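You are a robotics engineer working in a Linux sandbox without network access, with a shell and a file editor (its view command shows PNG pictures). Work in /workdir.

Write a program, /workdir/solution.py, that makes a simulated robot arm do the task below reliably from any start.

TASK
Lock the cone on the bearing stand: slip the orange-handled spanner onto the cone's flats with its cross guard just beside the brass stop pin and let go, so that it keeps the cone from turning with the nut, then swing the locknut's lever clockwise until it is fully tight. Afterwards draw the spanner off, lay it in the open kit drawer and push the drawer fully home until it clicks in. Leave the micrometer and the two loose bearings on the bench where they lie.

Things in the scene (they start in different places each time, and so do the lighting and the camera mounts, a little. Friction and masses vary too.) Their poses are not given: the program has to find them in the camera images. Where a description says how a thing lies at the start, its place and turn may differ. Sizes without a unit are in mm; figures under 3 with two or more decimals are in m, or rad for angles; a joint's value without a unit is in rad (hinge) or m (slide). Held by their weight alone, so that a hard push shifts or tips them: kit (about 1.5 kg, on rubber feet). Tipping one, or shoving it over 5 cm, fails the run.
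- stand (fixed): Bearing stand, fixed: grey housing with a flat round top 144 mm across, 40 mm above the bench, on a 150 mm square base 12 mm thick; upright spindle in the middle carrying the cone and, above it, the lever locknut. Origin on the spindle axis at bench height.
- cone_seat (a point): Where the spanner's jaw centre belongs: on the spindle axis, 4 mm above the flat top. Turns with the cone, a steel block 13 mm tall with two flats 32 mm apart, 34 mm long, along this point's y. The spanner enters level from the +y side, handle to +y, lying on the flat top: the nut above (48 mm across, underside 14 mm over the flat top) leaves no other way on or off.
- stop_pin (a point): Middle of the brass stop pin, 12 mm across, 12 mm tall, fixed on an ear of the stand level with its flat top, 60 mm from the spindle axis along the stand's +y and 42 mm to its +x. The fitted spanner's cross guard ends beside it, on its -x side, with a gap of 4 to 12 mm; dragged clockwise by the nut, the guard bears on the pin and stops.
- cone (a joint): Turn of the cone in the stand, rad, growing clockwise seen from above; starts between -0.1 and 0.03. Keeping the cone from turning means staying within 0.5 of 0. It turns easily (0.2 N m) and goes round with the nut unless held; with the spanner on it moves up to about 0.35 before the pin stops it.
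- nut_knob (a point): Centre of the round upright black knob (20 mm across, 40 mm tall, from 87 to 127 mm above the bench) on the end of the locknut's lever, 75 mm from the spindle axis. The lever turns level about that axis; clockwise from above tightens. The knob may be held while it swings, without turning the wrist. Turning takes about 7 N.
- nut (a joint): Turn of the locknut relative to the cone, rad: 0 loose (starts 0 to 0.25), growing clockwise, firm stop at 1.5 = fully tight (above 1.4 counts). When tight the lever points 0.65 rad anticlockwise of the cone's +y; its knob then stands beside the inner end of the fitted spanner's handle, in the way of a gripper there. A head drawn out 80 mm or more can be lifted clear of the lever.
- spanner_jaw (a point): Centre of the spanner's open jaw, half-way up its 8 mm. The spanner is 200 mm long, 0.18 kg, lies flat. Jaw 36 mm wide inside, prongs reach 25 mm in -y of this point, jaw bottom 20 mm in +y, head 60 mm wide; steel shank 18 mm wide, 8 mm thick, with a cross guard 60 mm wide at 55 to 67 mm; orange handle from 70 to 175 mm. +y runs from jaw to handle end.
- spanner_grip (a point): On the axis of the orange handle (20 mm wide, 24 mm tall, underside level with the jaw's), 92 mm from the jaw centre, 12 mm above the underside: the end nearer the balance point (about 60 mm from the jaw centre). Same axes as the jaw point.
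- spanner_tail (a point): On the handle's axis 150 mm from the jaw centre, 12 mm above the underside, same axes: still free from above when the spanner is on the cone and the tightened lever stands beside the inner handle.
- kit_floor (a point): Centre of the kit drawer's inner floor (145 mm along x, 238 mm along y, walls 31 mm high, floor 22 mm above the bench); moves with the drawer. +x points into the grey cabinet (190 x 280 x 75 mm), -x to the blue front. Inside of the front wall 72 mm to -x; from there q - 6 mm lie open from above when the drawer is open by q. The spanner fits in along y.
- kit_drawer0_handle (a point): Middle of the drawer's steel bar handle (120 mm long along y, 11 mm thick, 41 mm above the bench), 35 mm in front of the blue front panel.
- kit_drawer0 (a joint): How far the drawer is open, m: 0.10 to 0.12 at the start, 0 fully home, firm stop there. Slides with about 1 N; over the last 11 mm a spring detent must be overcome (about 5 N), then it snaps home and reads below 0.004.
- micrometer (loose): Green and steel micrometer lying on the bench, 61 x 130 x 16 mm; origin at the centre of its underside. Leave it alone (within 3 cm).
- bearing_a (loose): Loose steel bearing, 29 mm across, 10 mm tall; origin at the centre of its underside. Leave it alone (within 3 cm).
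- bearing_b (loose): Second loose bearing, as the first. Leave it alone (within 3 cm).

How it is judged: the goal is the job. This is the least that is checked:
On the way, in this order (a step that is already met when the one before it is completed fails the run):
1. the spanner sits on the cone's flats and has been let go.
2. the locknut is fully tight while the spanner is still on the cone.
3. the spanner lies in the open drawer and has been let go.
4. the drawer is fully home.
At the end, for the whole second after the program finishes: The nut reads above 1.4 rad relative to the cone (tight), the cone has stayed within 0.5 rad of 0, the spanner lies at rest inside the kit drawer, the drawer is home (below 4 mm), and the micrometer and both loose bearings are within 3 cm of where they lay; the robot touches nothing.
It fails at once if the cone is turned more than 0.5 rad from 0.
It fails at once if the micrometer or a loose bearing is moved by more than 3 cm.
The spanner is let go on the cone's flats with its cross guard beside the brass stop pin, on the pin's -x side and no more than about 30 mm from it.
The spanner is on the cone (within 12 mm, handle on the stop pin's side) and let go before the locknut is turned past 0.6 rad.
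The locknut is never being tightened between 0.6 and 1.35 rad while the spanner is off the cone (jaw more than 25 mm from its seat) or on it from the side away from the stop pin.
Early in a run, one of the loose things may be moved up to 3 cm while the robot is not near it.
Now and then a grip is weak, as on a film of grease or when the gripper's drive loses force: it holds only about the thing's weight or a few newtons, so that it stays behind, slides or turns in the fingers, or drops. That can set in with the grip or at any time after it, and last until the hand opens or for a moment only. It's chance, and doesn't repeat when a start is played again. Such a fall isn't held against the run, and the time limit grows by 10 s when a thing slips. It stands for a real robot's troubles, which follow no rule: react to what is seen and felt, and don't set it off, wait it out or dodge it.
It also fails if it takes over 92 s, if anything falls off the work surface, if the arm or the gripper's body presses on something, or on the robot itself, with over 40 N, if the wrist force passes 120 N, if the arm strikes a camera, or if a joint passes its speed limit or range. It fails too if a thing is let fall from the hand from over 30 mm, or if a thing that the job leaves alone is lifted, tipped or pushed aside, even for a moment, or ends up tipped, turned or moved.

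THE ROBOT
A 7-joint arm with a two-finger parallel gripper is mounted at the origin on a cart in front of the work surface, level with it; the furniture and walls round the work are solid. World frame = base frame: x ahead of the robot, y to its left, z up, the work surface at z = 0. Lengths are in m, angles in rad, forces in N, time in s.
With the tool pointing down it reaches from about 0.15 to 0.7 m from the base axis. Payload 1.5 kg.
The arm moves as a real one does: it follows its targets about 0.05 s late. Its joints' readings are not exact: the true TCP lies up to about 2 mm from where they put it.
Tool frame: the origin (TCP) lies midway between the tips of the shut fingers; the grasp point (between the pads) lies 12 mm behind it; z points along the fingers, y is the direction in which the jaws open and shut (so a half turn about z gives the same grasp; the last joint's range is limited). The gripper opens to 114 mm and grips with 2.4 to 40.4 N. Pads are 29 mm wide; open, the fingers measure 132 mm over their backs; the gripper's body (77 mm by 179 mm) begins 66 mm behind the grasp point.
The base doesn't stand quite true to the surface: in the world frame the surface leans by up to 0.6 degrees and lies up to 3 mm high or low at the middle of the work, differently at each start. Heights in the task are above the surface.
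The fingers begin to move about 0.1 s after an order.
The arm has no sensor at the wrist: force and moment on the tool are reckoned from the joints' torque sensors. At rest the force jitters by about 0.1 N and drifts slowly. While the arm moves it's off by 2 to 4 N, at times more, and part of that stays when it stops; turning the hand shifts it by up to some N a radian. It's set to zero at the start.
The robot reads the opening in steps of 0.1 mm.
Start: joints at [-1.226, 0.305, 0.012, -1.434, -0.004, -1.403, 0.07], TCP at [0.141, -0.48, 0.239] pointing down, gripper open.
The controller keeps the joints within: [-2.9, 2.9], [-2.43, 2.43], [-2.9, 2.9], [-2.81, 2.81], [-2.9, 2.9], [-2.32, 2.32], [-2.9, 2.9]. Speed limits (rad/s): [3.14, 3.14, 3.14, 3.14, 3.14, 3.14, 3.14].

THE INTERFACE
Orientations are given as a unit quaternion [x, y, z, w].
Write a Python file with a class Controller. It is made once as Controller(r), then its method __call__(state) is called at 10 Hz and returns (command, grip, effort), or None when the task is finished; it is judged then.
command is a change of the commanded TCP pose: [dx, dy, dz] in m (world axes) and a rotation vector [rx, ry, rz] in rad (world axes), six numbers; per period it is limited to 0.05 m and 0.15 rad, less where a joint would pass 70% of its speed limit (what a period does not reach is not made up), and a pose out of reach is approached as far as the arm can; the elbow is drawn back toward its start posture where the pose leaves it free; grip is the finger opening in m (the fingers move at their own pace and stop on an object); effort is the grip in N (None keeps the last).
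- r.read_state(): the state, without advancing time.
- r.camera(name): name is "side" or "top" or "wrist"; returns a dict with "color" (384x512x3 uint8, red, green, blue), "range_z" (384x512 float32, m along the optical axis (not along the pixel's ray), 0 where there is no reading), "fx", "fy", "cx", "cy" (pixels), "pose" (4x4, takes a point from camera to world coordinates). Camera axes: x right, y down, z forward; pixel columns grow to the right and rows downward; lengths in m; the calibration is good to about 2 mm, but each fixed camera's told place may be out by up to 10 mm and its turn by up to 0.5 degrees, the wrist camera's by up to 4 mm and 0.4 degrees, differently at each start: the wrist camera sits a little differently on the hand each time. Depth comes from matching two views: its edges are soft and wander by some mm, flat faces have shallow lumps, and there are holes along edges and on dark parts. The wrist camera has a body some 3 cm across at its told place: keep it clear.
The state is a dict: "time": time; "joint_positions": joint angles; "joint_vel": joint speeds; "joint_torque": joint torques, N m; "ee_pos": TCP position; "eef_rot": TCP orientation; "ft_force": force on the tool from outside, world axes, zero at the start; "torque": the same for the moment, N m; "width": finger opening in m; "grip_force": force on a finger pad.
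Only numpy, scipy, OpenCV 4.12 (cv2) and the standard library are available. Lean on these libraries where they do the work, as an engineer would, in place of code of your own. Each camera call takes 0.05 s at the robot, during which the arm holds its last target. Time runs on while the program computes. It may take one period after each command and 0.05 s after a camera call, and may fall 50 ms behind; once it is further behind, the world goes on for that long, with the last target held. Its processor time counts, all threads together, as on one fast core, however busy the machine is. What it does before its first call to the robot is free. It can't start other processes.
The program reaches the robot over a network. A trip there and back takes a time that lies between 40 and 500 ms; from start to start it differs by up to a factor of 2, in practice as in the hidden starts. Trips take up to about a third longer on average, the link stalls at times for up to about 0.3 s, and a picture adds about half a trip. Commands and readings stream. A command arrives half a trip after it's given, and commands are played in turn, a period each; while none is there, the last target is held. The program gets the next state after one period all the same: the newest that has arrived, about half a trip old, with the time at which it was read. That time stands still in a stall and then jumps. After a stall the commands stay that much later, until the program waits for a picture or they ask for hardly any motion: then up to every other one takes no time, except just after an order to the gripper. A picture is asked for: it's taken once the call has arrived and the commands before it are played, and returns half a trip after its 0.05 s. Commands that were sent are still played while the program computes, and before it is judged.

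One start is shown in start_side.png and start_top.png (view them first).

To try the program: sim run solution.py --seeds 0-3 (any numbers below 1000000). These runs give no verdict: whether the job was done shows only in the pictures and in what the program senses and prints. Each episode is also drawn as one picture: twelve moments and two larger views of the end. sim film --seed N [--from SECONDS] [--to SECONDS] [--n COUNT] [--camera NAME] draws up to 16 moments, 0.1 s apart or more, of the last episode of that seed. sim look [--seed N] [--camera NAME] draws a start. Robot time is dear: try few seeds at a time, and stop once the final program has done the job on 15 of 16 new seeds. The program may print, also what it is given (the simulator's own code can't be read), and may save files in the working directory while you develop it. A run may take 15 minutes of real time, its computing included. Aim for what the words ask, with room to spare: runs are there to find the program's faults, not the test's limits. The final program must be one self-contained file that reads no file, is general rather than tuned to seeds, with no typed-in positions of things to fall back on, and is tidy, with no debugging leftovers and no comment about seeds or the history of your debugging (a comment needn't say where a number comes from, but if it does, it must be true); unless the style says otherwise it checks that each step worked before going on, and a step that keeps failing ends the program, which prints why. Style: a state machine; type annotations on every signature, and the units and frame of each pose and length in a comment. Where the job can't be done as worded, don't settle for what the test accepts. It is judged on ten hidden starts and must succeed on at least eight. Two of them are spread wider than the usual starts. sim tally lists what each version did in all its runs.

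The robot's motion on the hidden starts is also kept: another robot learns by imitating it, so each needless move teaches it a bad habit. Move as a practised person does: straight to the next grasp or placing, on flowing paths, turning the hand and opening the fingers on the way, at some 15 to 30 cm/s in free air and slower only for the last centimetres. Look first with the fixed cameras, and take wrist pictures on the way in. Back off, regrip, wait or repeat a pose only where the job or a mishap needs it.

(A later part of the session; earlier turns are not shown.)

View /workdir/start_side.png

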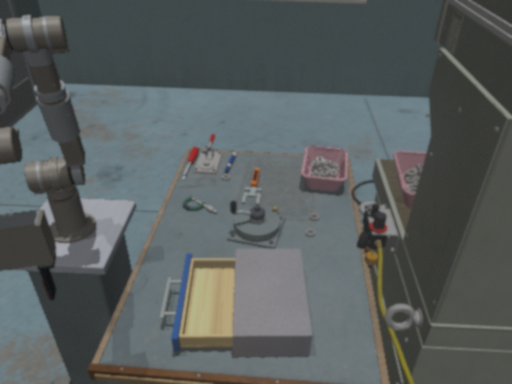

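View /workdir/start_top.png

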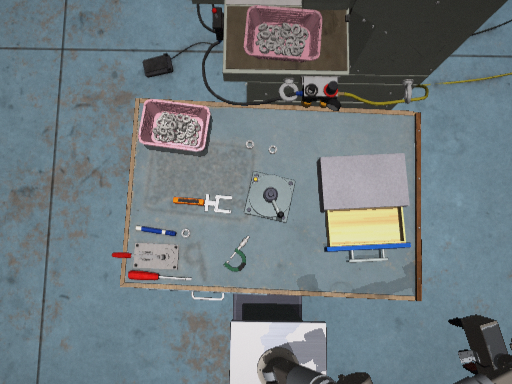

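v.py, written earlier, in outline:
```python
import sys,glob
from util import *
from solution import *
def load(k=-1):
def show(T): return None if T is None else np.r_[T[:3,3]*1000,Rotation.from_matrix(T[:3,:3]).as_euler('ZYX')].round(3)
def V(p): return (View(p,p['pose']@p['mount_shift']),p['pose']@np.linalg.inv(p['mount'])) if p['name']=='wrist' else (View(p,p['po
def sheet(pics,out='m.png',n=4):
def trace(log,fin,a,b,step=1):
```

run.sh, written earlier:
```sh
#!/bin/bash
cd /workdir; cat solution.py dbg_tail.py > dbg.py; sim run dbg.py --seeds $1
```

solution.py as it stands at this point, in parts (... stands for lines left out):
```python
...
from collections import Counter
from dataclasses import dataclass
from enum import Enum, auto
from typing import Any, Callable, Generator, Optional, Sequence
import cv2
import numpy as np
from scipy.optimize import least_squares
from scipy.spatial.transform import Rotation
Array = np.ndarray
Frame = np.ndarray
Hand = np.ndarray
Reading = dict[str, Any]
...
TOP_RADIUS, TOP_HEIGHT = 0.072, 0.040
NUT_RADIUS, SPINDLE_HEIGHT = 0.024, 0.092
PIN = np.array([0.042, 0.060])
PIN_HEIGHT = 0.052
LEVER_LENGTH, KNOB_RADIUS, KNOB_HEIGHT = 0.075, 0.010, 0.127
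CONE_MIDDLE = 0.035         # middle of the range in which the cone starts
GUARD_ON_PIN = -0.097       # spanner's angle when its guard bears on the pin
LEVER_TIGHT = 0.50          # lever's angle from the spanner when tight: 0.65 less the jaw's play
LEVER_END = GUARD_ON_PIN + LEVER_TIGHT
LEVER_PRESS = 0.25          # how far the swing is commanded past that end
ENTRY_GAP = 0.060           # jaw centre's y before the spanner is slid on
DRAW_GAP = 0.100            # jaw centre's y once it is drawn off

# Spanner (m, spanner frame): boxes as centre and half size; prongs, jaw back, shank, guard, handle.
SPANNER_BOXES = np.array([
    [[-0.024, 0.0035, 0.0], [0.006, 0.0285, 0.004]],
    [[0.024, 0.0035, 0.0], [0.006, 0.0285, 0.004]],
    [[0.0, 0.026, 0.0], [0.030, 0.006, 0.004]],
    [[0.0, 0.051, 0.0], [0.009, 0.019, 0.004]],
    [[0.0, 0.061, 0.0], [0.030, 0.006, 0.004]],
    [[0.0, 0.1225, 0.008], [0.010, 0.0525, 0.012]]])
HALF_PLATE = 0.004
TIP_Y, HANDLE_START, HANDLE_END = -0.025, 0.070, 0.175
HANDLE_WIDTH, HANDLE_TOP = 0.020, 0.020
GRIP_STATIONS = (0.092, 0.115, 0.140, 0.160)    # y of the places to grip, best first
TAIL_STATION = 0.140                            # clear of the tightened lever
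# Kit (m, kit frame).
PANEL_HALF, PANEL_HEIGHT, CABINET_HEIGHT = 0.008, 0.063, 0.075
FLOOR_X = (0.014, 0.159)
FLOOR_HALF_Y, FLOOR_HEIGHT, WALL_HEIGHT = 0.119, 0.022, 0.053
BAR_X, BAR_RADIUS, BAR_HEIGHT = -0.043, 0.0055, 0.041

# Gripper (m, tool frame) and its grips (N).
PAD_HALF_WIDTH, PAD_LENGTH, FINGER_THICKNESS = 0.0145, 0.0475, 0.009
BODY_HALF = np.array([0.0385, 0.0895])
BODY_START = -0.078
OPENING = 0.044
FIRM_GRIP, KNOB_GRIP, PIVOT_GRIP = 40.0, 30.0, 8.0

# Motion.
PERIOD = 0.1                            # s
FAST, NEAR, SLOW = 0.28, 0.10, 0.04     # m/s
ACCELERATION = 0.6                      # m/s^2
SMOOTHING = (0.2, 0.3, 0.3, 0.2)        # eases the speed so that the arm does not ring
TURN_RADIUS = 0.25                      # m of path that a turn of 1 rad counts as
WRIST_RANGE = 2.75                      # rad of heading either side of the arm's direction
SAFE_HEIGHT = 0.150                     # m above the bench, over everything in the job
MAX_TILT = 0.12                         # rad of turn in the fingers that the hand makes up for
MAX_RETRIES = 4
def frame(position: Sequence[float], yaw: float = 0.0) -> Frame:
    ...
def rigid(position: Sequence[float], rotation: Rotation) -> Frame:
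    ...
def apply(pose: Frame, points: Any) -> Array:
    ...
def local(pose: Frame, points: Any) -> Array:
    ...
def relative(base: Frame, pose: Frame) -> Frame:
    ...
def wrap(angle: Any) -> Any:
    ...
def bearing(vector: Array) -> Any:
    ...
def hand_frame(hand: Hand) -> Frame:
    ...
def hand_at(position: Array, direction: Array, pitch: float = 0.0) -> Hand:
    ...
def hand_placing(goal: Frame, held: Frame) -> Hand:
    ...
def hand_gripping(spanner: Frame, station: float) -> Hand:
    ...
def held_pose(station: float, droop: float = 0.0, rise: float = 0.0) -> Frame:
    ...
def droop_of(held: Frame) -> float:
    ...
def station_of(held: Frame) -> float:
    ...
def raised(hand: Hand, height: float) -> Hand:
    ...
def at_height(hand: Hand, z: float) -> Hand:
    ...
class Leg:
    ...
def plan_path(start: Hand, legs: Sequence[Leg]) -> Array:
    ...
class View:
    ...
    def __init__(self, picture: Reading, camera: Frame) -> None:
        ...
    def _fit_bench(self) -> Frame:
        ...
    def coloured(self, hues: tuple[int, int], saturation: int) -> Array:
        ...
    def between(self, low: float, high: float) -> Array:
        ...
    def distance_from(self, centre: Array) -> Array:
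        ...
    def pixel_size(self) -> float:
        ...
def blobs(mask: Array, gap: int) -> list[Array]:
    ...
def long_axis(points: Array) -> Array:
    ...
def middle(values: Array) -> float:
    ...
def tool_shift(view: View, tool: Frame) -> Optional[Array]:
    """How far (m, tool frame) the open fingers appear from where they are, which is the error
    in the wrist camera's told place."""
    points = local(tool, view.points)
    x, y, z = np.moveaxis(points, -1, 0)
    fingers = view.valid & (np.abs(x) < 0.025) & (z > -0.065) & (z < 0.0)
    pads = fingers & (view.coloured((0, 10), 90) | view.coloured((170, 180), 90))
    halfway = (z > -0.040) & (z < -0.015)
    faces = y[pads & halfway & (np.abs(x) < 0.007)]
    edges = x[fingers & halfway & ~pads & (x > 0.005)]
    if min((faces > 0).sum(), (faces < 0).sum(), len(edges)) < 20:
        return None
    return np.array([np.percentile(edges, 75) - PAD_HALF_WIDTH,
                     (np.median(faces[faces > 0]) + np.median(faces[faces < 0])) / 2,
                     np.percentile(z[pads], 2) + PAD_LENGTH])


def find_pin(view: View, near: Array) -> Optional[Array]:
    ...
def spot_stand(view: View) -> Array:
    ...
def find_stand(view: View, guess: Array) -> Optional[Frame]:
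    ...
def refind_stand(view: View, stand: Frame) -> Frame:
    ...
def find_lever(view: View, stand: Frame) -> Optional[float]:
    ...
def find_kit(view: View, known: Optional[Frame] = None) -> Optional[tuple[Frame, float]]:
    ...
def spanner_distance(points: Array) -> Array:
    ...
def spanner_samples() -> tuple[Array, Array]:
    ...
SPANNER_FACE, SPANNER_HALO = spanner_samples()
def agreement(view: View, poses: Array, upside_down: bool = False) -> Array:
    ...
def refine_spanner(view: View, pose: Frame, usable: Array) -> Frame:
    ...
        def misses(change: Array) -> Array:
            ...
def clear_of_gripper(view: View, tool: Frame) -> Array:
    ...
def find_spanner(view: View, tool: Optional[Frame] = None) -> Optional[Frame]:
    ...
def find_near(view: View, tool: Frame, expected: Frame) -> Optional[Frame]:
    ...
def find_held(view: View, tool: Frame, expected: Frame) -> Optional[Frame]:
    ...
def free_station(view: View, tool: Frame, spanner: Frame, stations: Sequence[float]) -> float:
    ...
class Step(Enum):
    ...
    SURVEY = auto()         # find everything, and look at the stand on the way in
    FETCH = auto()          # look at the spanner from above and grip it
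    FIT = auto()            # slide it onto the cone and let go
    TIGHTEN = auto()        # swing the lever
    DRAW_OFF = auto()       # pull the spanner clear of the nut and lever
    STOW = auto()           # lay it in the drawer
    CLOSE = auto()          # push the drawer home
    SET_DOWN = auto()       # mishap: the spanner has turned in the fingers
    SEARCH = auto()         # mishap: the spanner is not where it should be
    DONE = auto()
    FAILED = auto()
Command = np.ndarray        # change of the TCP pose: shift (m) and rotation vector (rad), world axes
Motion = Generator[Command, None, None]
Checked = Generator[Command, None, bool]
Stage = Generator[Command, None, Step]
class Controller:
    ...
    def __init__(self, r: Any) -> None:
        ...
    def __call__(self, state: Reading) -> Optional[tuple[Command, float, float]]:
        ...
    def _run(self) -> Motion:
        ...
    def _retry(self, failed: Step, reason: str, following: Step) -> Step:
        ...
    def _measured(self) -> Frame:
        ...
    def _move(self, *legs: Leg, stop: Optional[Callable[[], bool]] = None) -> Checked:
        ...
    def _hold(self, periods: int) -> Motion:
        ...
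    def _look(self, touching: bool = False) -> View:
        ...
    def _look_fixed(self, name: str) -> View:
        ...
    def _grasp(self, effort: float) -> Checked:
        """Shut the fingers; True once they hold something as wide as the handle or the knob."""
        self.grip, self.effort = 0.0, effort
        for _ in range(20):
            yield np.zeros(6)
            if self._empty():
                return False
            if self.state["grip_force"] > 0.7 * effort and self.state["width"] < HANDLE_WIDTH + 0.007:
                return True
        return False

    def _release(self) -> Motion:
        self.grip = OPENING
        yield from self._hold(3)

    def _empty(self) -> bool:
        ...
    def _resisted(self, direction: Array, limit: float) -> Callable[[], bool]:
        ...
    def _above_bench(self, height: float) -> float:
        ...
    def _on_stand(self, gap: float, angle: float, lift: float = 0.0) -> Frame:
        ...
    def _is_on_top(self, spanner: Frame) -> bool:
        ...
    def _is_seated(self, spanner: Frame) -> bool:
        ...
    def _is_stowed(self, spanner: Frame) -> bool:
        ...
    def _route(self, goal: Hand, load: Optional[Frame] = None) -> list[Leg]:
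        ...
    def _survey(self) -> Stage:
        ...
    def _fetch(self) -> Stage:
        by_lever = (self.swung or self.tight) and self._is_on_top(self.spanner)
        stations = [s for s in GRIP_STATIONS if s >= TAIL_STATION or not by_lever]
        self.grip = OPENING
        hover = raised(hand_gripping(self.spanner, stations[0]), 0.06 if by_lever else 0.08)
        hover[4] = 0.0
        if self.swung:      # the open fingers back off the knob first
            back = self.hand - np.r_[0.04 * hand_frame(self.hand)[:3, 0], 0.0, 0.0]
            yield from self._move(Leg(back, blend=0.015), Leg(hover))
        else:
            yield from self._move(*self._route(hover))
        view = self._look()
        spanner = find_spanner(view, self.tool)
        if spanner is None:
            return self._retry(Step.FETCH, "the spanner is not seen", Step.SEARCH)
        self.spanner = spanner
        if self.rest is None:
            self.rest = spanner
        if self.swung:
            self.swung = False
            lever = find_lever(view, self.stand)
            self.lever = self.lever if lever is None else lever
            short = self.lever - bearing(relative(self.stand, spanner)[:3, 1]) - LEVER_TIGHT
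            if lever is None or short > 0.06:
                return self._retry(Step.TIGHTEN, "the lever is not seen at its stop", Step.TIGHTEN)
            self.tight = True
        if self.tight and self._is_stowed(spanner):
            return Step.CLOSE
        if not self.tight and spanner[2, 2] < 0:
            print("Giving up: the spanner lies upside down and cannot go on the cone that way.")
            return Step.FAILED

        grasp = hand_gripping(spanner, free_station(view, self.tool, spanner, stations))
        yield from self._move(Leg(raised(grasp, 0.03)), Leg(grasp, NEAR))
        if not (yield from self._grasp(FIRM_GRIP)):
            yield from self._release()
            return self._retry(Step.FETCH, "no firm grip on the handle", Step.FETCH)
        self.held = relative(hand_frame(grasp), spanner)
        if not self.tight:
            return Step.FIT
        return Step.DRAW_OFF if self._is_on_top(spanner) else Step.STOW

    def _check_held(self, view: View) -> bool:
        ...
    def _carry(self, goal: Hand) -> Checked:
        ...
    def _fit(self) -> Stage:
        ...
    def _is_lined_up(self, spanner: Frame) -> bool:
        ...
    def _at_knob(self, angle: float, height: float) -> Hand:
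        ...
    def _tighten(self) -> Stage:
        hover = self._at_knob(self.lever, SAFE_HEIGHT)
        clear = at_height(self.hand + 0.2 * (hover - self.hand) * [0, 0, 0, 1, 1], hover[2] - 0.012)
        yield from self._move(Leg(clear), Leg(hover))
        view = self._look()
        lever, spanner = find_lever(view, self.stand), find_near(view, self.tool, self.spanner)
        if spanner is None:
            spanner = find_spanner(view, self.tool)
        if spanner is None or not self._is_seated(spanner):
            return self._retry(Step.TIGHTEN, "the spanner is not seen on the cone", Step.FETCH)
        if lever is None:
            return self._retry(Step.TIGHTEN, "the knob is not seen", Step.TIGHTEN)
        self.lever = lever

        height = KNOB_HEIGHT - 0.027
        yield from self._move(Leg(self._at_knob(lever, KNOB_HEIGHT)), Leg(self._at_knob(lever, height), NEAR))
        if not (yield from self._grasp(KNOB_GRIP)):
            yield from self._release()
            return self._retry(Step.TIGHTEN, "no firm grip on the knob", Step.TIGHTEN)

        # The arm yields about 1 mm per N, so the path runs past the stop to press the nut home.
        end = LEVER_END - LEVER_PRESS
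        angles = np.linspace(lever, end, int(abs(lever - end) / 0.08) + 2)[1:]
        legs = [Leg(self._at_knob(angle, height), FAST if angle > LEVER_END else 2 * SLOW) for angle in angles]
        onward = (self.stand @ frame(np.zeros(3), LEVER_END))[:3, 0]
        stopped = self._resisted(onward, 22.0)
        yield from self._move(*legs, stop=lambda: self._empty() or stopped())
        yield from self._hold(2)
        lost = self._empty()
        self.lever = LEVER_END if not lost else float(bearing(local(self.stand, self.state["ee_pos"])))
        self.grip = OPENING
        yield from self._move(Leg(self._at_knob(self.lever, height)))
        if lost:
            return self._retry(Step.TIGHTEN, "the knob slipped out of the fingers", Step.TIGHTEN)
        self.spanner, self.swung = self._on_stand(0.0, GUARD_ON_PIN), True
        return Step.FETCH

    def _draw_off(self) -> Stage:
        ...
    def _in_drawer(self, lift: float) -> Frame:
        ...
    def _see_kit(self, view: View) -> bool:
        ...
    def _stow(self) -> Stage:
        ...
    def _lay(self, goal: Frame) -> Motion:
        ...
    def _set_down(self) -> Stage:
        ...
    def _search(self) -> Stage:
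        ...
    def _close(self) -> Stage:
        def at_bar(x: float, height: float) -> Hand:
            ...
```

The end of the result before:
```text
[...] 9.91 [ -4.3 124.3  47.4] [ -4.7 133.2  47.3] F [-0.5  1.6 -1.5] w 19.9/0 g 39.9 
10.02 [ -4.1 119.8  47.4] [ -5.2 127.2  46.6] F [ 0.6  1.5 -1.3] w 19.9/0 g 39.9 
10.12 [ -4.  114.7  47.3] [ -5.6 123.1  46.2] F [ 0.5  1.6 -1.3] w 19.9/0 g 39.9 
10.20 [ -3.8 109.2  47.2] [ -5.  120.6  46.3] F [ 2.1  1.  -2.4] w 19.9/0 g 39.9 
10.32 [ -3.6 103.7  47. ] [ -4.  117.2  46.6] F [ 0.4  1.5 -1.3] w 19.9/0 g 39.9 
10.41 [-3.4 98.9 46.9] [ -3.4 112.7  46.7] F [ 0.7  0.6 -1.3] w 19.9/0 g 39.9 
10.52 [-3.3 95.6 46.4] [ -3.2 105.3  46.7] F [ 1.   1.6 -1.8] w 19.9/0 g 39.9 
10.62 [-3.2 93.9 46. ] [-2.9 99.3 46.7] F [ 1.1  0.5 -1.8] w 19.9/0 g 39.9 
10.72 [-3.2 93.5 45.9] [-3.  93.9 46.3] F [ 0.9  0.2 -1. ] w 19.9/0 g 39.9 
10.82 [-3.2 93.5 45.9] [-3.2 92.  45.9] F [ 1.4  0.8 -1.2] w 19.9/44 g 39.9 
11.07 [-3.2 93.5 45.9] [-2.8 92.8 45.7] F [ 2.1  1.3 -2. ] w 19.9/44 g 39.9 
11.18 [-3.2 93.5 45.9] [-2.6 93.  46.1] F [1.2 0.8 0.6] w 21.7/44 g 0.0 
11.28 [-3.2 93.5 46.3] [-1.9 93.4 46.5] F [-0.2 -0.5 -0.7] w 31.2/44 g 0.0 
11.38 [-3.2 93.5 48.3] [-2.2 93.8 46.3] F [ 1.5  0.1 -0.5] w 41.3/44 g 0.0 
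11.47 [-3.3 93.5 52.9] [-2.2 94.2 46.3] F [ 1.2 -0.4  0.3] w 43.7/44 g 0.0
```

```bash
cd /workdir; python - <<'E'
s=open('solution.py').read()
s=s.replace("""PAD_HALF_WIDTH, PAD_LENGTH, FINGER_THICKNESS = 0.0145, 0.0475, 0.009
""","""PAD_HALF_WIDTH, FINGER_THICKNESS = 0.0145, 0.009
FINGER_EDGE_X, PAD_ROOT_Z = 0.0127, -0.0514     # as they show in the wrist camera's depth picture
""")
s=s.replace("np.percentile(edges, 75) - PAD_HALF_WIDTH","np.percentile(edges, 75) - FINGER_EDGE_X").replace("np.percentile(z[pads], 2) + PAD_LENGTH","np.percentile(z[pads], 2) - PAD_ROOT_Z")
s=s.replace("LEVER_TIGHT = 0.50 ","LEVER_TIGHT = 0.48 ").replace("LEVER_PRESS = 0.25","LEVER_PRESS = 0.20")
s=s.replace("""        for _ in range(20):
            yield np.zeros(6)
            if self._empty():
                return False
            if self.state["grip_force"] > 0.7 * effort and self.state["width"] < HANDLE_WIDTH + 0.007:
                return True
        return False
""","""        deadline = self.state["time"] + 2.5
        while self.state["time"] < deadline and not self._empty():
            yield np.zeros(6)
            if self.state["width"] < HANDLE_WIDTH + 0.004:
                if self.state["grip_force"] > 0.7 * effort:
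                    return not self._empty()
                deadline = min(deadline, self.state["time"] + 0.25)
        return False
""")
open('solution.py','w').write(s)
E
./run.sh 3-10
```

```text
seed 3: ran (36.07 s, 0.2 s of it while the program computed)
  peaks (forces smoothed over 0.04 s; joint_speed as a share of its limit): {'wrist_N': 13.21, 'joint_speed': 0.41}
  printed:
      0.0 s  SURVEY
      3.5 s  FETCH
      7.2 s  FIT
     11.3 s  TIGHTEN
     19.9 s  FETCH
     22.9 s  DRAW_OFF
     24.6 s  STOW
     30.4 s  CLOSE
     34.7 s  DONE
    saved run_1799221794.85.pkl shift [-0.0022  0.      0.0011] drawer -0.0006 lever 0.378
seed 4: ran (36.01 s, 0.15 s of it while the program computed)
  peaks (forces smoothed over 0.04 s; joint_speed as a share of its limit): {'wrist_N': 16.66, 'joint_speed': 0.43}
  printed:
      0.0 s  SURVEY
      3.8 s  FETCH
      7.3 s  FIT
     11.2 s  TIGHTEN
     19.6 s  FETCH
     22.5 s  DRAW_OFF
     24.2 s  STOW
     30.1 s  CLOSE
     34.7 s  DONE
    saved run_1799221796.27.pkl shift [-0.0025 -0.0004 -0.0037] drawer -0.0004 lever 0.380
seed 5: ran (36.69 s, 0.2 s of it while the program computed)
  peaks (forces smoothed over 0.04 s; joint_speed as a share of its limit): {'wrist_N': 15.89, 'joint_speed': 0.56}
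  printed:
      0.0 s  SURVEY
      4.0 s  FETCH
      7.3 s  FIT
     11.4 s  TIGHTEN
     20.0 s  FETCH
     23.0 s  DRAW_OFF
     24.9 s  STOW
     30.9 s  CLOSE
     35.4 s  DONE
    saved run_1799221796.88.pkl shift [-0.0048 -0.0011 -0.0023] drawer -0.0005 lever 0.369
seed 6: ran (36.58 s, 0.2 s of it while the program computed)
  peaks (forces smoothed over 0.04 s; joint_speed as a share of its limit): {'wrist_N': 17.38, 'joint_speed': 0.36}
  printed:
      0.0 s  SURVEY
      4.2 s  FETCH
      7.5 s  FIT
     11.5 s  TIGHTEN
     19.9 s  FETCH
     23.0 s  DRAW_OFF
     24.8 s  STOW
     30.8 s  CLOSE
     35.3 s  DONE
    saved run_1799221797.30.pkl shift [-0.0017 -0.0017  0.0019] drawer -0.0003 lever 0.378
seed 7: ran (35.75 s, 0.15 s of it while the program computed)
  peaks (forces smoothed over 0.04 s; joint_speed as a share of its limit): {'wrist_N': 15.54, 'joint_speed': 0.49}
  printed:
      0.0 s  SURVEY
      3.7 s  FETCH
      7.1 s  FIT
     10.8 s  TIGHTEN
     19.2 s  FETCH
     22.1 s  DRAW_OFF
     24.1 s  STOW
     30.1 s  CLOSE
     34.4 s  DONE
    saved run_1799221836.31.pkl shift [-0.002   0.0011  0.0001] drawer -0.0004 lever 0.370
seed 8: ran (37.47 s, 0.23 s of it while the program computed)
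  peaks (forces smoothed over 0.04 s; joint_speed as a share of its limit): {'wrist_N': 15.34, 'joint_speed': 0.44}
  printed:
      0.0 s  SURVEY
      4.4 s  FETCH
      7.7 s  FIT
     12.3 s  TIGHTEN
     20.5 s  FETCH
     23.8 s  DRAW_OFF
     25.6 s  STOW
     31.7 s  CLOSE
     36.1 s  DONE
    saved run_1799221843.88.pkl shift [-0.0009  0.0015  0.0003] drawer -0.0004 lever 0.382
seed 9: ran (35.81 s, 0.25 s of it while the program computed)
  peaks (forces smoothed over 0.04 s; joint_speed as a share of its limit): {'wrist_N': 18.11, 'joint_speed': 0.37}
  printed:
      0.0 s  SURVEY
      3.8 s  FETCH
      7.3 s  FIT
     11.2 s  TIGHTEN
     19.3 s  FETCH
     22.2 s  DRAW_OFF
     24.1 s  STOW
     30.1 s  CLOSE
     34.5 s  DONE
    saved run_1799221844.72.pkl shift [-0.0014 -0.0016  0.0001] drawer -0.0002 lever 0.385
seed 10: ran (36.63 s, 0.2 s of it while the program computed)
  peaks (forces smoothed over 0.04 s; joint_speed as a share of its limit): {'wrist_N': 16.56, 'joint_speed': 0.43}
  printed:
      0.0 s  SURVEY
      3.8 s  FETCH
      7.4 s  FIT
     11.1 s  TIGHTEN
     19.9 s  FETCH
     22.9 s  DRAW_OFF
     24.7 s  STOW
     30.9 s  CLOSE
     35.3 s  DONE
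    saved run_1799221838.57.pkl shift [ 0.0001  0.0023 -0.0031] drawer -0.0005 lever 0.376
seed 3 drawn, picture: /workdir/pics/film_14_3.png
seed 4 drawn, picture: /workdir/pics/film_14_4.png
seed 5 drawn, picture: /workdir/pics/film_14_5.png
seed 6 drawn, picture: /workdir/pics/film_14_6.png
seed 7 drawn, picture: /workdir/pics/film_14_7.png
seed 8 drawn, picture: /workdir/pics/film_14_8.png
seed 9 drawn, picture: /workdir/pics/film_14_9.png
seed 10 drawn, picture: /workdir/pics/film_14_10.png
8 run
```

```bash
cd /workdir; cat >> v.py <<'E'
def brief(k):
    log,pics,fin=load(k); S=fin['stand']
    out=['stand',show(S)[:4]]
    g=np.array([(l[0]['time'],l[0]['grip_force'],l[0]['width'],l[2],l[3],np.hypot(*l[0]['ee_pos'][:2]),*l[0]['joint_positions']) for l in log])
    out+=['reach %.3f j7 %.2f..%.2f j4 %.2f'%(g[:,5].max(),g[:,12].min(),g[:,12].max(),g[:,9].max())]
    hold=(g[:,3]==0)&(np.abs(g[:,2]-0.02)<0.003); low=hold&(g[:,1]<0.8*g[:,4]); out+=['low',g[low,0].round(1)]
    dr=[]
    for p in pics[3:]:
        if p['name']=='wrist' and abs(p['st']['width']-0.02)<0.003:
            v,t=V(p); h=find_held(v,t,p['held']); dr.append(None if h is None else '%.3f/%.0f'%(droop_of(h),1000*station_of(h)))
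    top=View(pics[0],pics[0]['pose']); st=find_stand(top,spot_stand(top)); kt=find_kit(top)
    print(*out,dr,'top yaw err %.2f'%bearing(relative(S,st)[:3,1]),'sp',show(relative(pics[3]['spanner'],pics[4]['spanner']))[:4],'kit',show(relative(pics[3]['kit'],pics[-2]['kit']))[:4],'lat %.2f'%(pics[0]['st']['time']))
E
python -c "
from v import *
for k in range(-8,0): brief(k)
log,pics,fin=load(-1); trace(log,fin,17,20.5);trace(log,fin,32,35)
"
```

View /workdir/pics/film_14_8.png

```text
stand [527.085 -37.44   -1.713   0.066] reach 0.679 j7 -0.35..2.52 j4 -1.06 low [ 7.1 22.8 30.8] ['0.001/91', '-0.000/91', '0.001/139', '0.001/138'] top yaw err 0.02 sp [-15.887 -11.967  -0.838   0.017] kit [ 1.446 -2.59  -2.19  -0.005] lat 0.10
stand [544.404   1.256   4.495  -0.205] reach 0.650 j7 0.07..2.27 j4 -1.11 low [ 7.2 15.4 30.5] ['-0.003/97', '-0.005/97', '0.003/139', '0.004/139'] top yaw err -0.00 sp [-6.023 20.182  1.74   0.023] kit [ 2.18  -1.125 -0.048  0.008] lat 0.11
stand [497.568  29.146   0.263  -0.091] reach 0.673 j7 -0.05..2.24 j4 -1.17 low [ 7.2 22.9 31.3] ['0.000/94', '-0.001/94', '0.003/139', '0.003/139'] top yaw err -0.03 sp [ 12.234 -17.646  -2.011   0.013] kit [ 0.909 -4.33   0.329  0.003] lat 0.09
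stand [660.807  22.08    2.763  -0.03 ] reach 0.726 j7 0.07..2.10 j4 -0.71 low [ 7.4 10.3 10.4 10.5 10.5 10.7 10.8 22.9 31.2] ['0.000/92', '0.001/91', '0.001/139', '0.001/139'] top yaw err 0.02 sp [-15.629  -9.739   0.662   0.002] kit [ 1.297 -1.398 -1.064 -0.002] lat 0.10
stand [518.739   4.352   1.669  -0.12 ] reach 0.633 j7 0.07..2.39 j4 -1.28 low [] ['0.000/92', '0.001/92', '0.001/139', '0.002/139'] top yaw err 0.02 sp [ 4.406 -2.     1.302  0.008] kit [24.237  9.883  0.697 -0.019] lat 0.10
stand [602.279 -33.244   2.244  -0.165] reach 0.681 j7 -0.04..2.19 j4 -0.96 low [ 7.3 15.7 22.8 31.3] ['0.001/91', '-0.001/92', '0.001/140', '0.000/139'] top yaw err 0.02 sp [-4.748 -2.05  -0.734 -0.004] kit [-13.991  10.566   1.708   0.   ] lat 0.10
stand [623.322 155.166   1.1     0.174] reach 0.711 j7 0.01..2.49 j4 -0.81 low [ 7.6 16.5 23.7 32.1] ['0.001/93', '-0.002/93', '0.002/139', '0.002/139'] top yaw err -0.05 sp [13.117  7.236  0.524 -0.008] kit [-0.118 -7.222  0.629 -0.004] lat 0.11
stand [612.675  13.222   0.675   0.183] reach 0.631 j7 -0.09..2.18 j4 -1.19 low [ 7.2 15.2 30.4] ['-0.002/92', '-0.004/92', '0.001/141', '0.001/140'] top yaw err 0.03 sp [-11.955  22.425  -0.178   0.005] kit [ 4.032 -1.018  0.133  0.006] lat 0.10
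17.05 [-36.1  65.7 100. ] [-48.5  57.2  98.9] F [-2.9 -1.3 -1.6] w 19.5/0 g 30.0 
17.09 [-31.8  67.9 100. ] [-46.1  59.1  98.9] F [-3.6 -3.1 -1.6] w 19.5/0 g 30.0 
17.24 [-28.6  69.3 100. ] [-38.   64.6  98.9] F [-2.8 -2.  -0.9] w 19.5/0 g 30.0 
17.35 [-26.1  70.2 100. ] [-33.3  67.1  98.9] F [-2.6 -1.6 -0.3] w 19.5/0 g 30.0 
17.44 [-24.  71. 100.] [-30.4  68.5  98.9] F [-2.9 -1.6  0.1] w 19.5/0 g 30.0 
17.55 [-21.9  71.7 100. ] [-28.2  69.4  98.9] F [-4.5 -1.6  0.1] w 19.5/0 g 30.0 
17.65 [-19.7  72.3 100. ] [-27.2  69.6  98.9] F [-6.  -1.7  0.6] w 19.5/0 g 30.0 
17.75 [-17.6  72.8 100. ] [-26.6  69.6  98.9] F [-6.6 -2.1  2.1] w 19.4/0 g 30.0 
17.85 [-15.7  73.3 100. ] [-26.   69.8  98.8] F [-9.1 -2.9  0.6] w 19.4/0 g 30.0 
17.94 [-14.5  73.6 100. ] [-25.5  69.9  98.7] F [-10.4  -3.1   3.1] w 19.4/0 g 30.0 
18.04 [-13.8  73.7 100. ] [-25.   70.   98.6] F [-11.8  -4.    4. ] w 19.4/0 g 30.0 
18.15 [-13.6  73.7 100. ] [-24.6  70.   98.5] F [-13.1  -3.3   3.5] w 19.4/0 g 30.0 
18.25 [-13.6  73.7 100. ] [-24.5  70.   98.5] F [-13.3  -3.1   3.9] w 19.4/0 g 30.0 
18.35 [-13.6  73.7 100. ] [-24.4  70.2  98.3] F [-13.9  -2.4   5.5] w 19.4/0 g 30.0 
18.44 [-13.8  73.7 100. ] [-24.4  70.3  98.1] F [-14.8  -2.5   7.6] w 19.4/44 g 30.0 
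18.54 [-14.5  73.5 100. ] [-24.3  70.5  97.8] F [-14.6  -1.8   9.1] w 19.4/44 g 30.0 
18.65 [-16.3  73.  100. ] [-23.6  70.1  97.6] F [-13.2  -0.5   6.3] w 22.0/44 g 6.1 
18.74 [-19.2  72.1 100. ] [-19.8  68.9  97.9] F [-8.6 -2.3  4.5] w 30.9/44 g 3.4 
18.85 [-22.5  71.2 100. ] [-16.   69.8  97.6] F [-3.7 -2.9 -1. ] w 41.6/44 g 0.7 
18.95 [-25.4  70.3 100. ] [-16.1  77.2  97. ] F [-0.2 -3.1 -1.4] w 43.7/44 g 0.0 
19.04 [-27.1  69.8 100. ] [-18.6  78.5  97.1] F [-0.5 -1.5 -0.7] w 44.0/44 g 0.0 
19.14 [-27.9  69.6 100. ] [-22.8  75.8  97.2] F [-0.9 -0.9 -1.1] w 44.0/44 g 0.0 
19.25 [-28.   69.6 100. ] [-25.   72.9  97.5] F [-0.2 -0.  -3.5] w 44.0/44 g 0.0 
19.34 [-28.   70.1 100. ] [-26.4  71.5  98.1] F [ 0.7 -0.1 -1.5] w 44.0/44 g 0.0 
19.44 [-28.   72.7 100. ] [-26.9  71.2  98.7] F [-0.4 -0.5 -1.7] w 44.0/44 g 0.0 
19.53 [-28.   79.  100.1] [-27.2  71.2  99.1] F [-0.1 -0.8 -0.9] w 44.0/44 g 0.0 
19.64 [-28.   88.9 100.1] [-27.4  72.6  99.4] F [-0.5 -0.5 -0. ] w 44.0/44 g 0.0 
19.75 [-27.4 101.4 100.3] [-27.5  78.4  99.5] F [-0.9 -1.7 -1.5] w 44.0/44 g 0.0 
19.84 [-21.6 113.3 101. ] [-27.5  88.1  99.6] F [-1.3 -0.6 -2. ] w 44.0/44 g 0.0 
19.94 [-11.5 121.4 102.2] [-27.1 101.3  99.6] F [-0.3 -0.4 -3. ] w 44.0/44 g 0.0 
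20.05 [ -1.7 128.4 103.3] [-22.5 116.2 102.3] F [-1.3 -0.9 -0.8] w 44.0/44 g 0.0 
20.14 [  6.  134.  104.2] [-12.9 126.2 104. ] F [-1.1  0.3 -1.1] w 44.0/44 g 0.0 
20.24 [ 10.7 137.3 104.7] [ -3.3 132.  105.4] F [-0.2 -0.1 -1.3] w 44.0/44 g 0.0 
20.34 [ 12.6 138.6 104.9] [  4.9 137.8 106.3] F [-0.7 -1.6 -2.7] w 44.0/44 g 0.0 
20.44 [ 13. 139. 105.] [ 11.1 141.4 106.5] F [-0.9 -1.1 -0.8] w 44.0/44 g 0.0 
32.05 [-298.6 -229.3   24.2] [-329.2 -226.7   23.6] F [-2.5 -2.1 -0.7] w 0.4/0 g 0.9 
32.16 [-284.  -230.8   24.2] [-312.4 -228.6   23.7] F [-4.  -0.7 -2. ] w 0.4/0 g 0.7 
32.26 [-269.8 -232.2   24.2] [-298.4 -230.1   23.8] F [-2.1  0.3 -1.6] w 0.4/0 g 0.9 
32.35 [-257.1 -233.4   24.2] [-284.8 -231.6   23.8] F [-2.2 -0.4 -1.2] w 0.4/0 g 0.8 
32.44 [-247.2 -234.4   24.3] [-271.6 -233.1   23.9] F [-2.7 -1.3 -0.3] w 0.4/0 g 0.8 
32.56 [-240.4 -235.1   24.3] [-256.3 -234.6   23.9] F [-2.5 -2.3 -1.2] w 0.4/0 g 0.6 
32.65 [-235.9 -235.5   24.3] [-246.9 -234.6   23.9] F [-3.2 -1.7 -0.6] w 0.4/0 g 0.6 
32.74 [-233.2 -235.8   24.3] [-244.5 -234.9   23.8] F [-5.5  0.8  2.5] w 0.4/0 g 2.3 
32.85 [-231.6 -236.    24.3] [-243.1 -235.1   23.8] F [-6.9  2.4  5.8] w 0.4/0 g 3.9 
32.96 [-231.1 -236.    24.3] [-234.8 -235.8   23.8] F [-3.1 -1.3 -0.2] w 0.4/0 g 0.5 
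33.06 [-231.1 -236.    24.3] [-233.7 -236.    23.8] F [-3.7 -0.4  2. ] w 0.4/0 g 1.7 
33.15 [-231.7 -236.    24.5] [-233.8 -236.    23.7] F [-6.6 -1.1  2.2] w 0.4/0 g 3.0 
33.25 [-234.1 -235.7   25.5] [-233.8 -236.    23.7] F [-6.  -1.2  0.5] w 0.4/0 g 2.7 
33.35 [-239.4 -235.2   27.6] [-233.8 -236.    23.7] F [-6.3 -0.5  0.4] w 0.4/0 g 2.8 
33.45 [-247.5 -234.5   31.1] [-233.8 -236.1   23.8] F [-5.1 -0.6 -0.4] w 0.4/0 g 2.2 
33.55 [-254.8 -233.8   39.5] [-233.7 -234.5   25. ] F [-0.9 -2.7 -0.9] w 0.4/0 g 0.4 
33.66 [-256.3 -233.7   53. ] [-238.3 -231.3   29.9] F [ 1.2 -0.3 -1.7] w 0.4/0 g 0.0 
33.76 [-256.5 -233.8   68.1] [-249.8 -229.9   39.1] F [-0.6  0.5 -1.6] w 0.4/0 g 0.0 
33.85 [-256.6 -233.9   82.8] [-256.4 -232.9   50.7] F [-1.5 -0.4 -2.9] w 0.4/0 g 0.0 
33.95 [-256.7 -234.    94.3] [-257.1 -231.7   65.5] F [-0.7 -0.6 -2. ] w 0.4/0 g 0.0 
34.05 [-256.8 -234.   100.9] [-256.8 -232.    80.4] F [ 0.1 -0.5 -0.5] w 0.4/0 g 0.0 
34.16 [-256.8 -234.1  103.6] [-257.4 -232.8   93.2] F [-1.  -1.5 -0.9] w 0.4/0 g 0.0 
34.25 [-256.9 -234.1  104.2] [-257.7 -233.7   99.6] F [ 0.8 -0.6 -1.4] w 0.4/0 g 0.0 
34.36 [-256.9 -234.   104. ] [-257.6 -234.1  102.8] F [-1.3 -1.7 -1.8] w 0.4/0 g 0.0
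```

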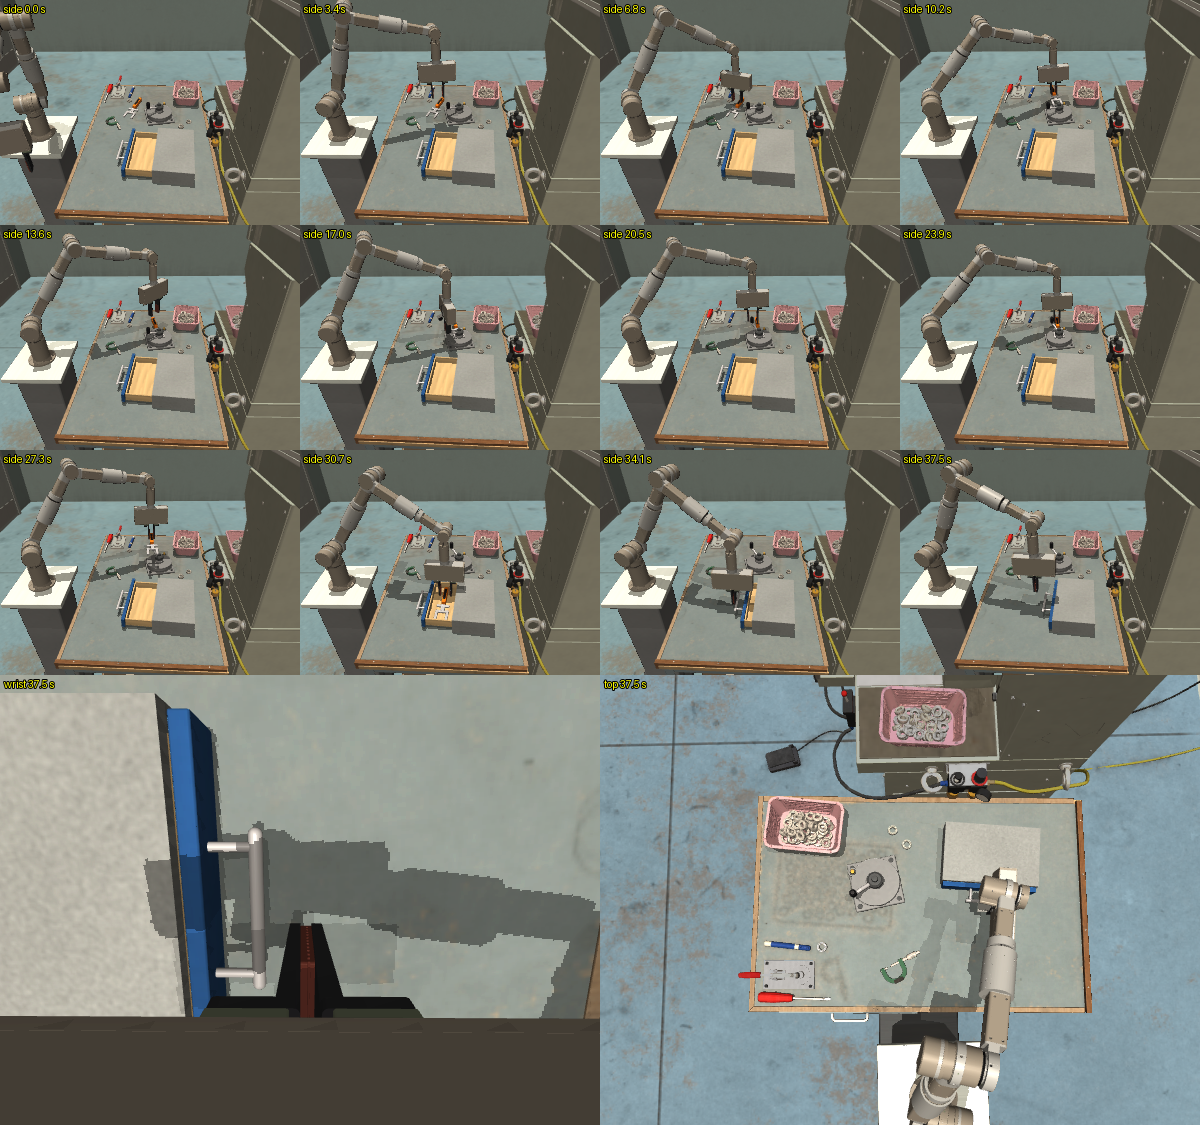

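```bash
cd /workdir; python -c "
from v import *
log,pics,fin=load('1797.30'); trace(log,fin,10,11.3)
"
python - <<'E'
s=open('solution.py').read()
s=s.replace("FINGER_EDGE_X, PAD_ROOT_Z = 0.0127, -0.0514     # as they show in the wrist camera's depth picture","PAD_ROOT_Z = -0.051                     # where the red pads begin")
s=s.replace("- FINGER_EDGE_X","- PAD_HALF_WIDTH")
s=s.replace("""        yield from self._hold(2)
        lost = self._empty()
        self.lever = LEVER_END if not lost else float(bearing(local(self.stand, self.state["ee_pos"])))
        self.grip = OPENING
        yield from self._move(Leg(self._at_knob(self.lever, height)))
        if lost:
            return self._retry(Step.TIGHTEN, "the knob slipped out of the fingers", Step.TIGHTEN)
        self.spanner, self.swung = self._on_stand(0.0, GUARD_ON_PIN), True
""","""        self.spanner = self._on_stand(0.0, GUARD_ON_PIN)
        if self._empty():
            self.lever = float(bearing(local(self.stand, self.state["ee_pos"])))
            return self._retry(Step.TIGHTEN, "the knob slipped out of the fingers", Step.TIGHTEN)
        self.lever = max(LEVER_END - 0.02, float(bearing(local(self.stand, self.hand[:3]))))
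        yield from self._move(Leg(self._at_knob(self.lever, height)))       # ease off before letting go
        self.grip, self.swung = OPENING, True
        yield from self._hold(1)
""")
s=s.replace("""        yield from self._move(Leg(clear), Leg(hover))
        view = self._look()
""","""        self.grip = OPENING
        yield from self._move(Leg(clear), Leg(hover))
        view = self._look()
""")
open('solution.py','w').write(s)
E
cat > inject_tail.py <<'E'

# ---- development fault injection: plan chosen by the order of the episodes
_Rec = Controller
def _claim():
    for i in range(100):
        try:
            _os.close(_os.open(f'/workdir/data/claim_{i}', _os.O_CREAT | _os.O_EXCL)); return i
        except FileExistsError: pass
class Controller(_Rec):
    def __init__(s, r):
        super().__init__(r); s.plan = PLANS[_claim() % len(PLANS)]; s.n = 0; s.t0 = None; s.was = False; s.spoof = False; s.over = False
        print('PLAN', s.plan)
    def __call__(s, st):
        which, delay, dur, mode = s.plan
        if s.spoof: st = dict(st, grip_force=s.effort if st['grip_force'] > 0.5 else 0.0)
        out = super().__call__(st)
        if out is None: return None
        c, g, e = out
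        closed = g == 0
        if closed and not s.was:
            s.n += 1
            if s.n == which: s.t0 = len(s.log)
        if not closed and s.t0 is not None: s.over = True
        s.was = closed; s.spoof = False
        if s.t0 is not None and not s.over and delay <= (len(s.log) - s.t0) * 0.1 < delay + dur:
            if mode == 'drop': g = 0.024 if (len(s.log) - s.t0) * 0.1 < delay + 0.5 else 0.0
            else: e = 2.4; s.spoof = mode == 'grease'
        return c, g, e
E
cat > inj.sh <<'E'
#!/bin/bash
cd /workdir; rm -f data/claim_*; (cat solution.py dbg_tail.py; echo "PLANS=$2"; cat inject_tail.py) > inj.py; sim run inj.py --seeds $1
E
chmod +x inj.sh; ./inj.sh 11-14 "[(1,0,99,'grease'),(3,0,99,'grease'),(3,3.2,99,'grease'),(3,4.2,99,'drop')]"
```

```text
10.08 [ -4.  122.7  46.6] [ -4.  129.6  43.9] F [-0.7  1.4  3.9] w 19.8/0 g 40.0 
10.18 [ -3.8 118.1  46.5] [ -4.3 127.2  44. ] F [-0.8  0.7  2.8] w 19.8/0 g 40.0 
10.27 [ -3.6 113.   46.5] [ -4.7 123.6  43.7] F [ 0.1 -0.4 -1.2] w 20.0/0 g 10.7 
10.38 [ -3.5 107.5  46.3] [ -4.9 118.1  44. ] F [-0.9 -0.7 -0.6] w 20.0/0 g 9.2 
10.48 [ -3.3 102.   46.2] [ -4.4 112.8  44.7] F [0.9 1.2 0.5] w 20.0/0 g 9.2 
10.48 [-3.1 97.2 46.1] [ -4.4 112.8  44.7] F [0.9 1.2 0.5] w 20.0/0 g 9.2 
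10.68 [-3.  93.9 45.6] [ -2.7 102.8  45.4] F [-1.8 -0.6 -0.6] w 20.0/0 g 9.2 
10.78 [-2.9 92.2 45.2] [ -3.2 101.4  45.5] F [-1.4 -0.4 -1.2] w 20.0/0 g 9.2 
10.88 [-2.9 91.7 45.1] [-3.7 99.8 45.6] F [-1.4  1.2 -1.1] w 19.8/0 g 40.0 
10.97 [-2.9 91.7 45.1] [-3.6 95.7 45.5] F [-1.7  0.3  0.6] w 19.8/44 g 40.0 
11.30 [-2.9 91.7 45.1] [-3.3 93.1 45.5] F [-1.6  0.3  3.7] w 19.8/44 g 40.0 
seed 11: ran (41.46 s, 0.16 s of it while the program computed)
  peaks (forces smoothed over 0.04 s; joint_speed as a share of its limit): {'wrist_N': 13.98, 'joint_speed': 0.43}
  printed:
    PLAN (3, 4.2, 99, 'drop')
      0.0 s  SURVEY
      4.0 s  FETCH
      7.3 s  FIT
    FIT: the spanner was lost on the way.
      8.1 s  SEARCH
      9.8 s  FETCH
     12.7 s  FIT
     16.9 s  TIGHTEN
     25.0 s  FETCH
     27.9 s  DRAW_OFF
     29.7 s  STOW
     35.8 s  CLOSE
     40.1 s  DONE
    saved run_1799221971.96.pkl shift [ 0.0028 -0.001  -0.0018] drawer -0.0003 lever 0.403
seed 12: ran (44.75 s, 0.2 s of it while the program computed)
  peaks (forces smoothed over 0.04 s; joint_speed as a share of its limit): {'wrist_N': 11.96, 'joint_speed': 0.46}
  printed:
    PLAN (1, 0, 99, 'grease')
      0.0 s  SURVEY
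      4.3 s  FETCH
      7.8 s  FIT
    FIT: the spanner was lost on the way.
      9.7 s  SEARCH
     11.4 s  FETCH
     14.8 s  FIT
     19.6 s  TIGHTEN
     27.9 s  FETCH
     31.1 s  DRAW_OFF
     33.0 s  STOW
     39.1 s  CLOSE
     43.4 s  DONE
    saved run_1799221963.56.pkl shift [-0.0012  0.0003  0.0022] drawer -0.0004 lever 0.393
seed 13: ran (41.86 s, 0.16 s of it while the program computed)
  peaks (forces smoothed over 0.04 s; joint_speed as a share of its limit): {'wrist_N': 16.75, 'joint_speed': 0.42}
  printed:
    PLAN (3, 0, 99, 'grease')
      0.0 s  SURVEY
      4.1 s  FETCH
      7.4 s  FIT
     11.4 s  TIGHTEN
     19.5 s  FETCH
     22.6 s  DRAW_OFF
    DRAW_OFF: the spanner has turned in the fingers.
     24.7 s  SET_DOWN
     27.4 s  FETCH
     30.3 s  STOW
     36.1 s  CLOSE
     40.5 s  DONE
    saved run_1799221961.13.pkl shift [-0.0001 -0.0022  0.0016] drawer -0.0005 lever 0.388
seed 14: ran (53.36 s, 0.39 s of it while the program computed)
  peaks (forces smoothed over 0.04 s; joint_speed as a share of its limit): {'wrist_N': 20.79, 'joint_speed': 0.44}
  printed:
    PLAN (3, 3.2, 99, 'grease')
      0.0 s  SURVEY
      3.6 s  FETCH
      7.5 s  FIT
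     11.9 s  TIGHTEN
     20.0 s  FETCH
     23.1 s  DRAW_OFF
     24.8 s  STOW
    STOW: the spanner was lost on the way.
     26.9 s  SEARCH
     28.2 s  FETCH
     34.3 s  STOW
    STOW: the spanner does not lie flat in the drawer.
     39.6 s  FETCH
     42.5 s  STOW
    STOW: the spanner does not lie flat in the drawer.
     46.8 s  FETCH
     47.8 s  CLOSE
     52.0 s  DONE
    saved run_1799221976.22.pkl shift [ 0.0017 -0.0011  0.0004] drawer -0.0005 lever 0.398
seed 11 drawn, picture: /workdir/pics/film_18_11.png
seed 12 drawn, picture: /workdir/pics/film_18_12.png
seed 13 drawn, picture: /workdir/pics/film_18_13.png
seed 14 drawn, picture: /workdir/pics/film_18_14.png
4 run
```

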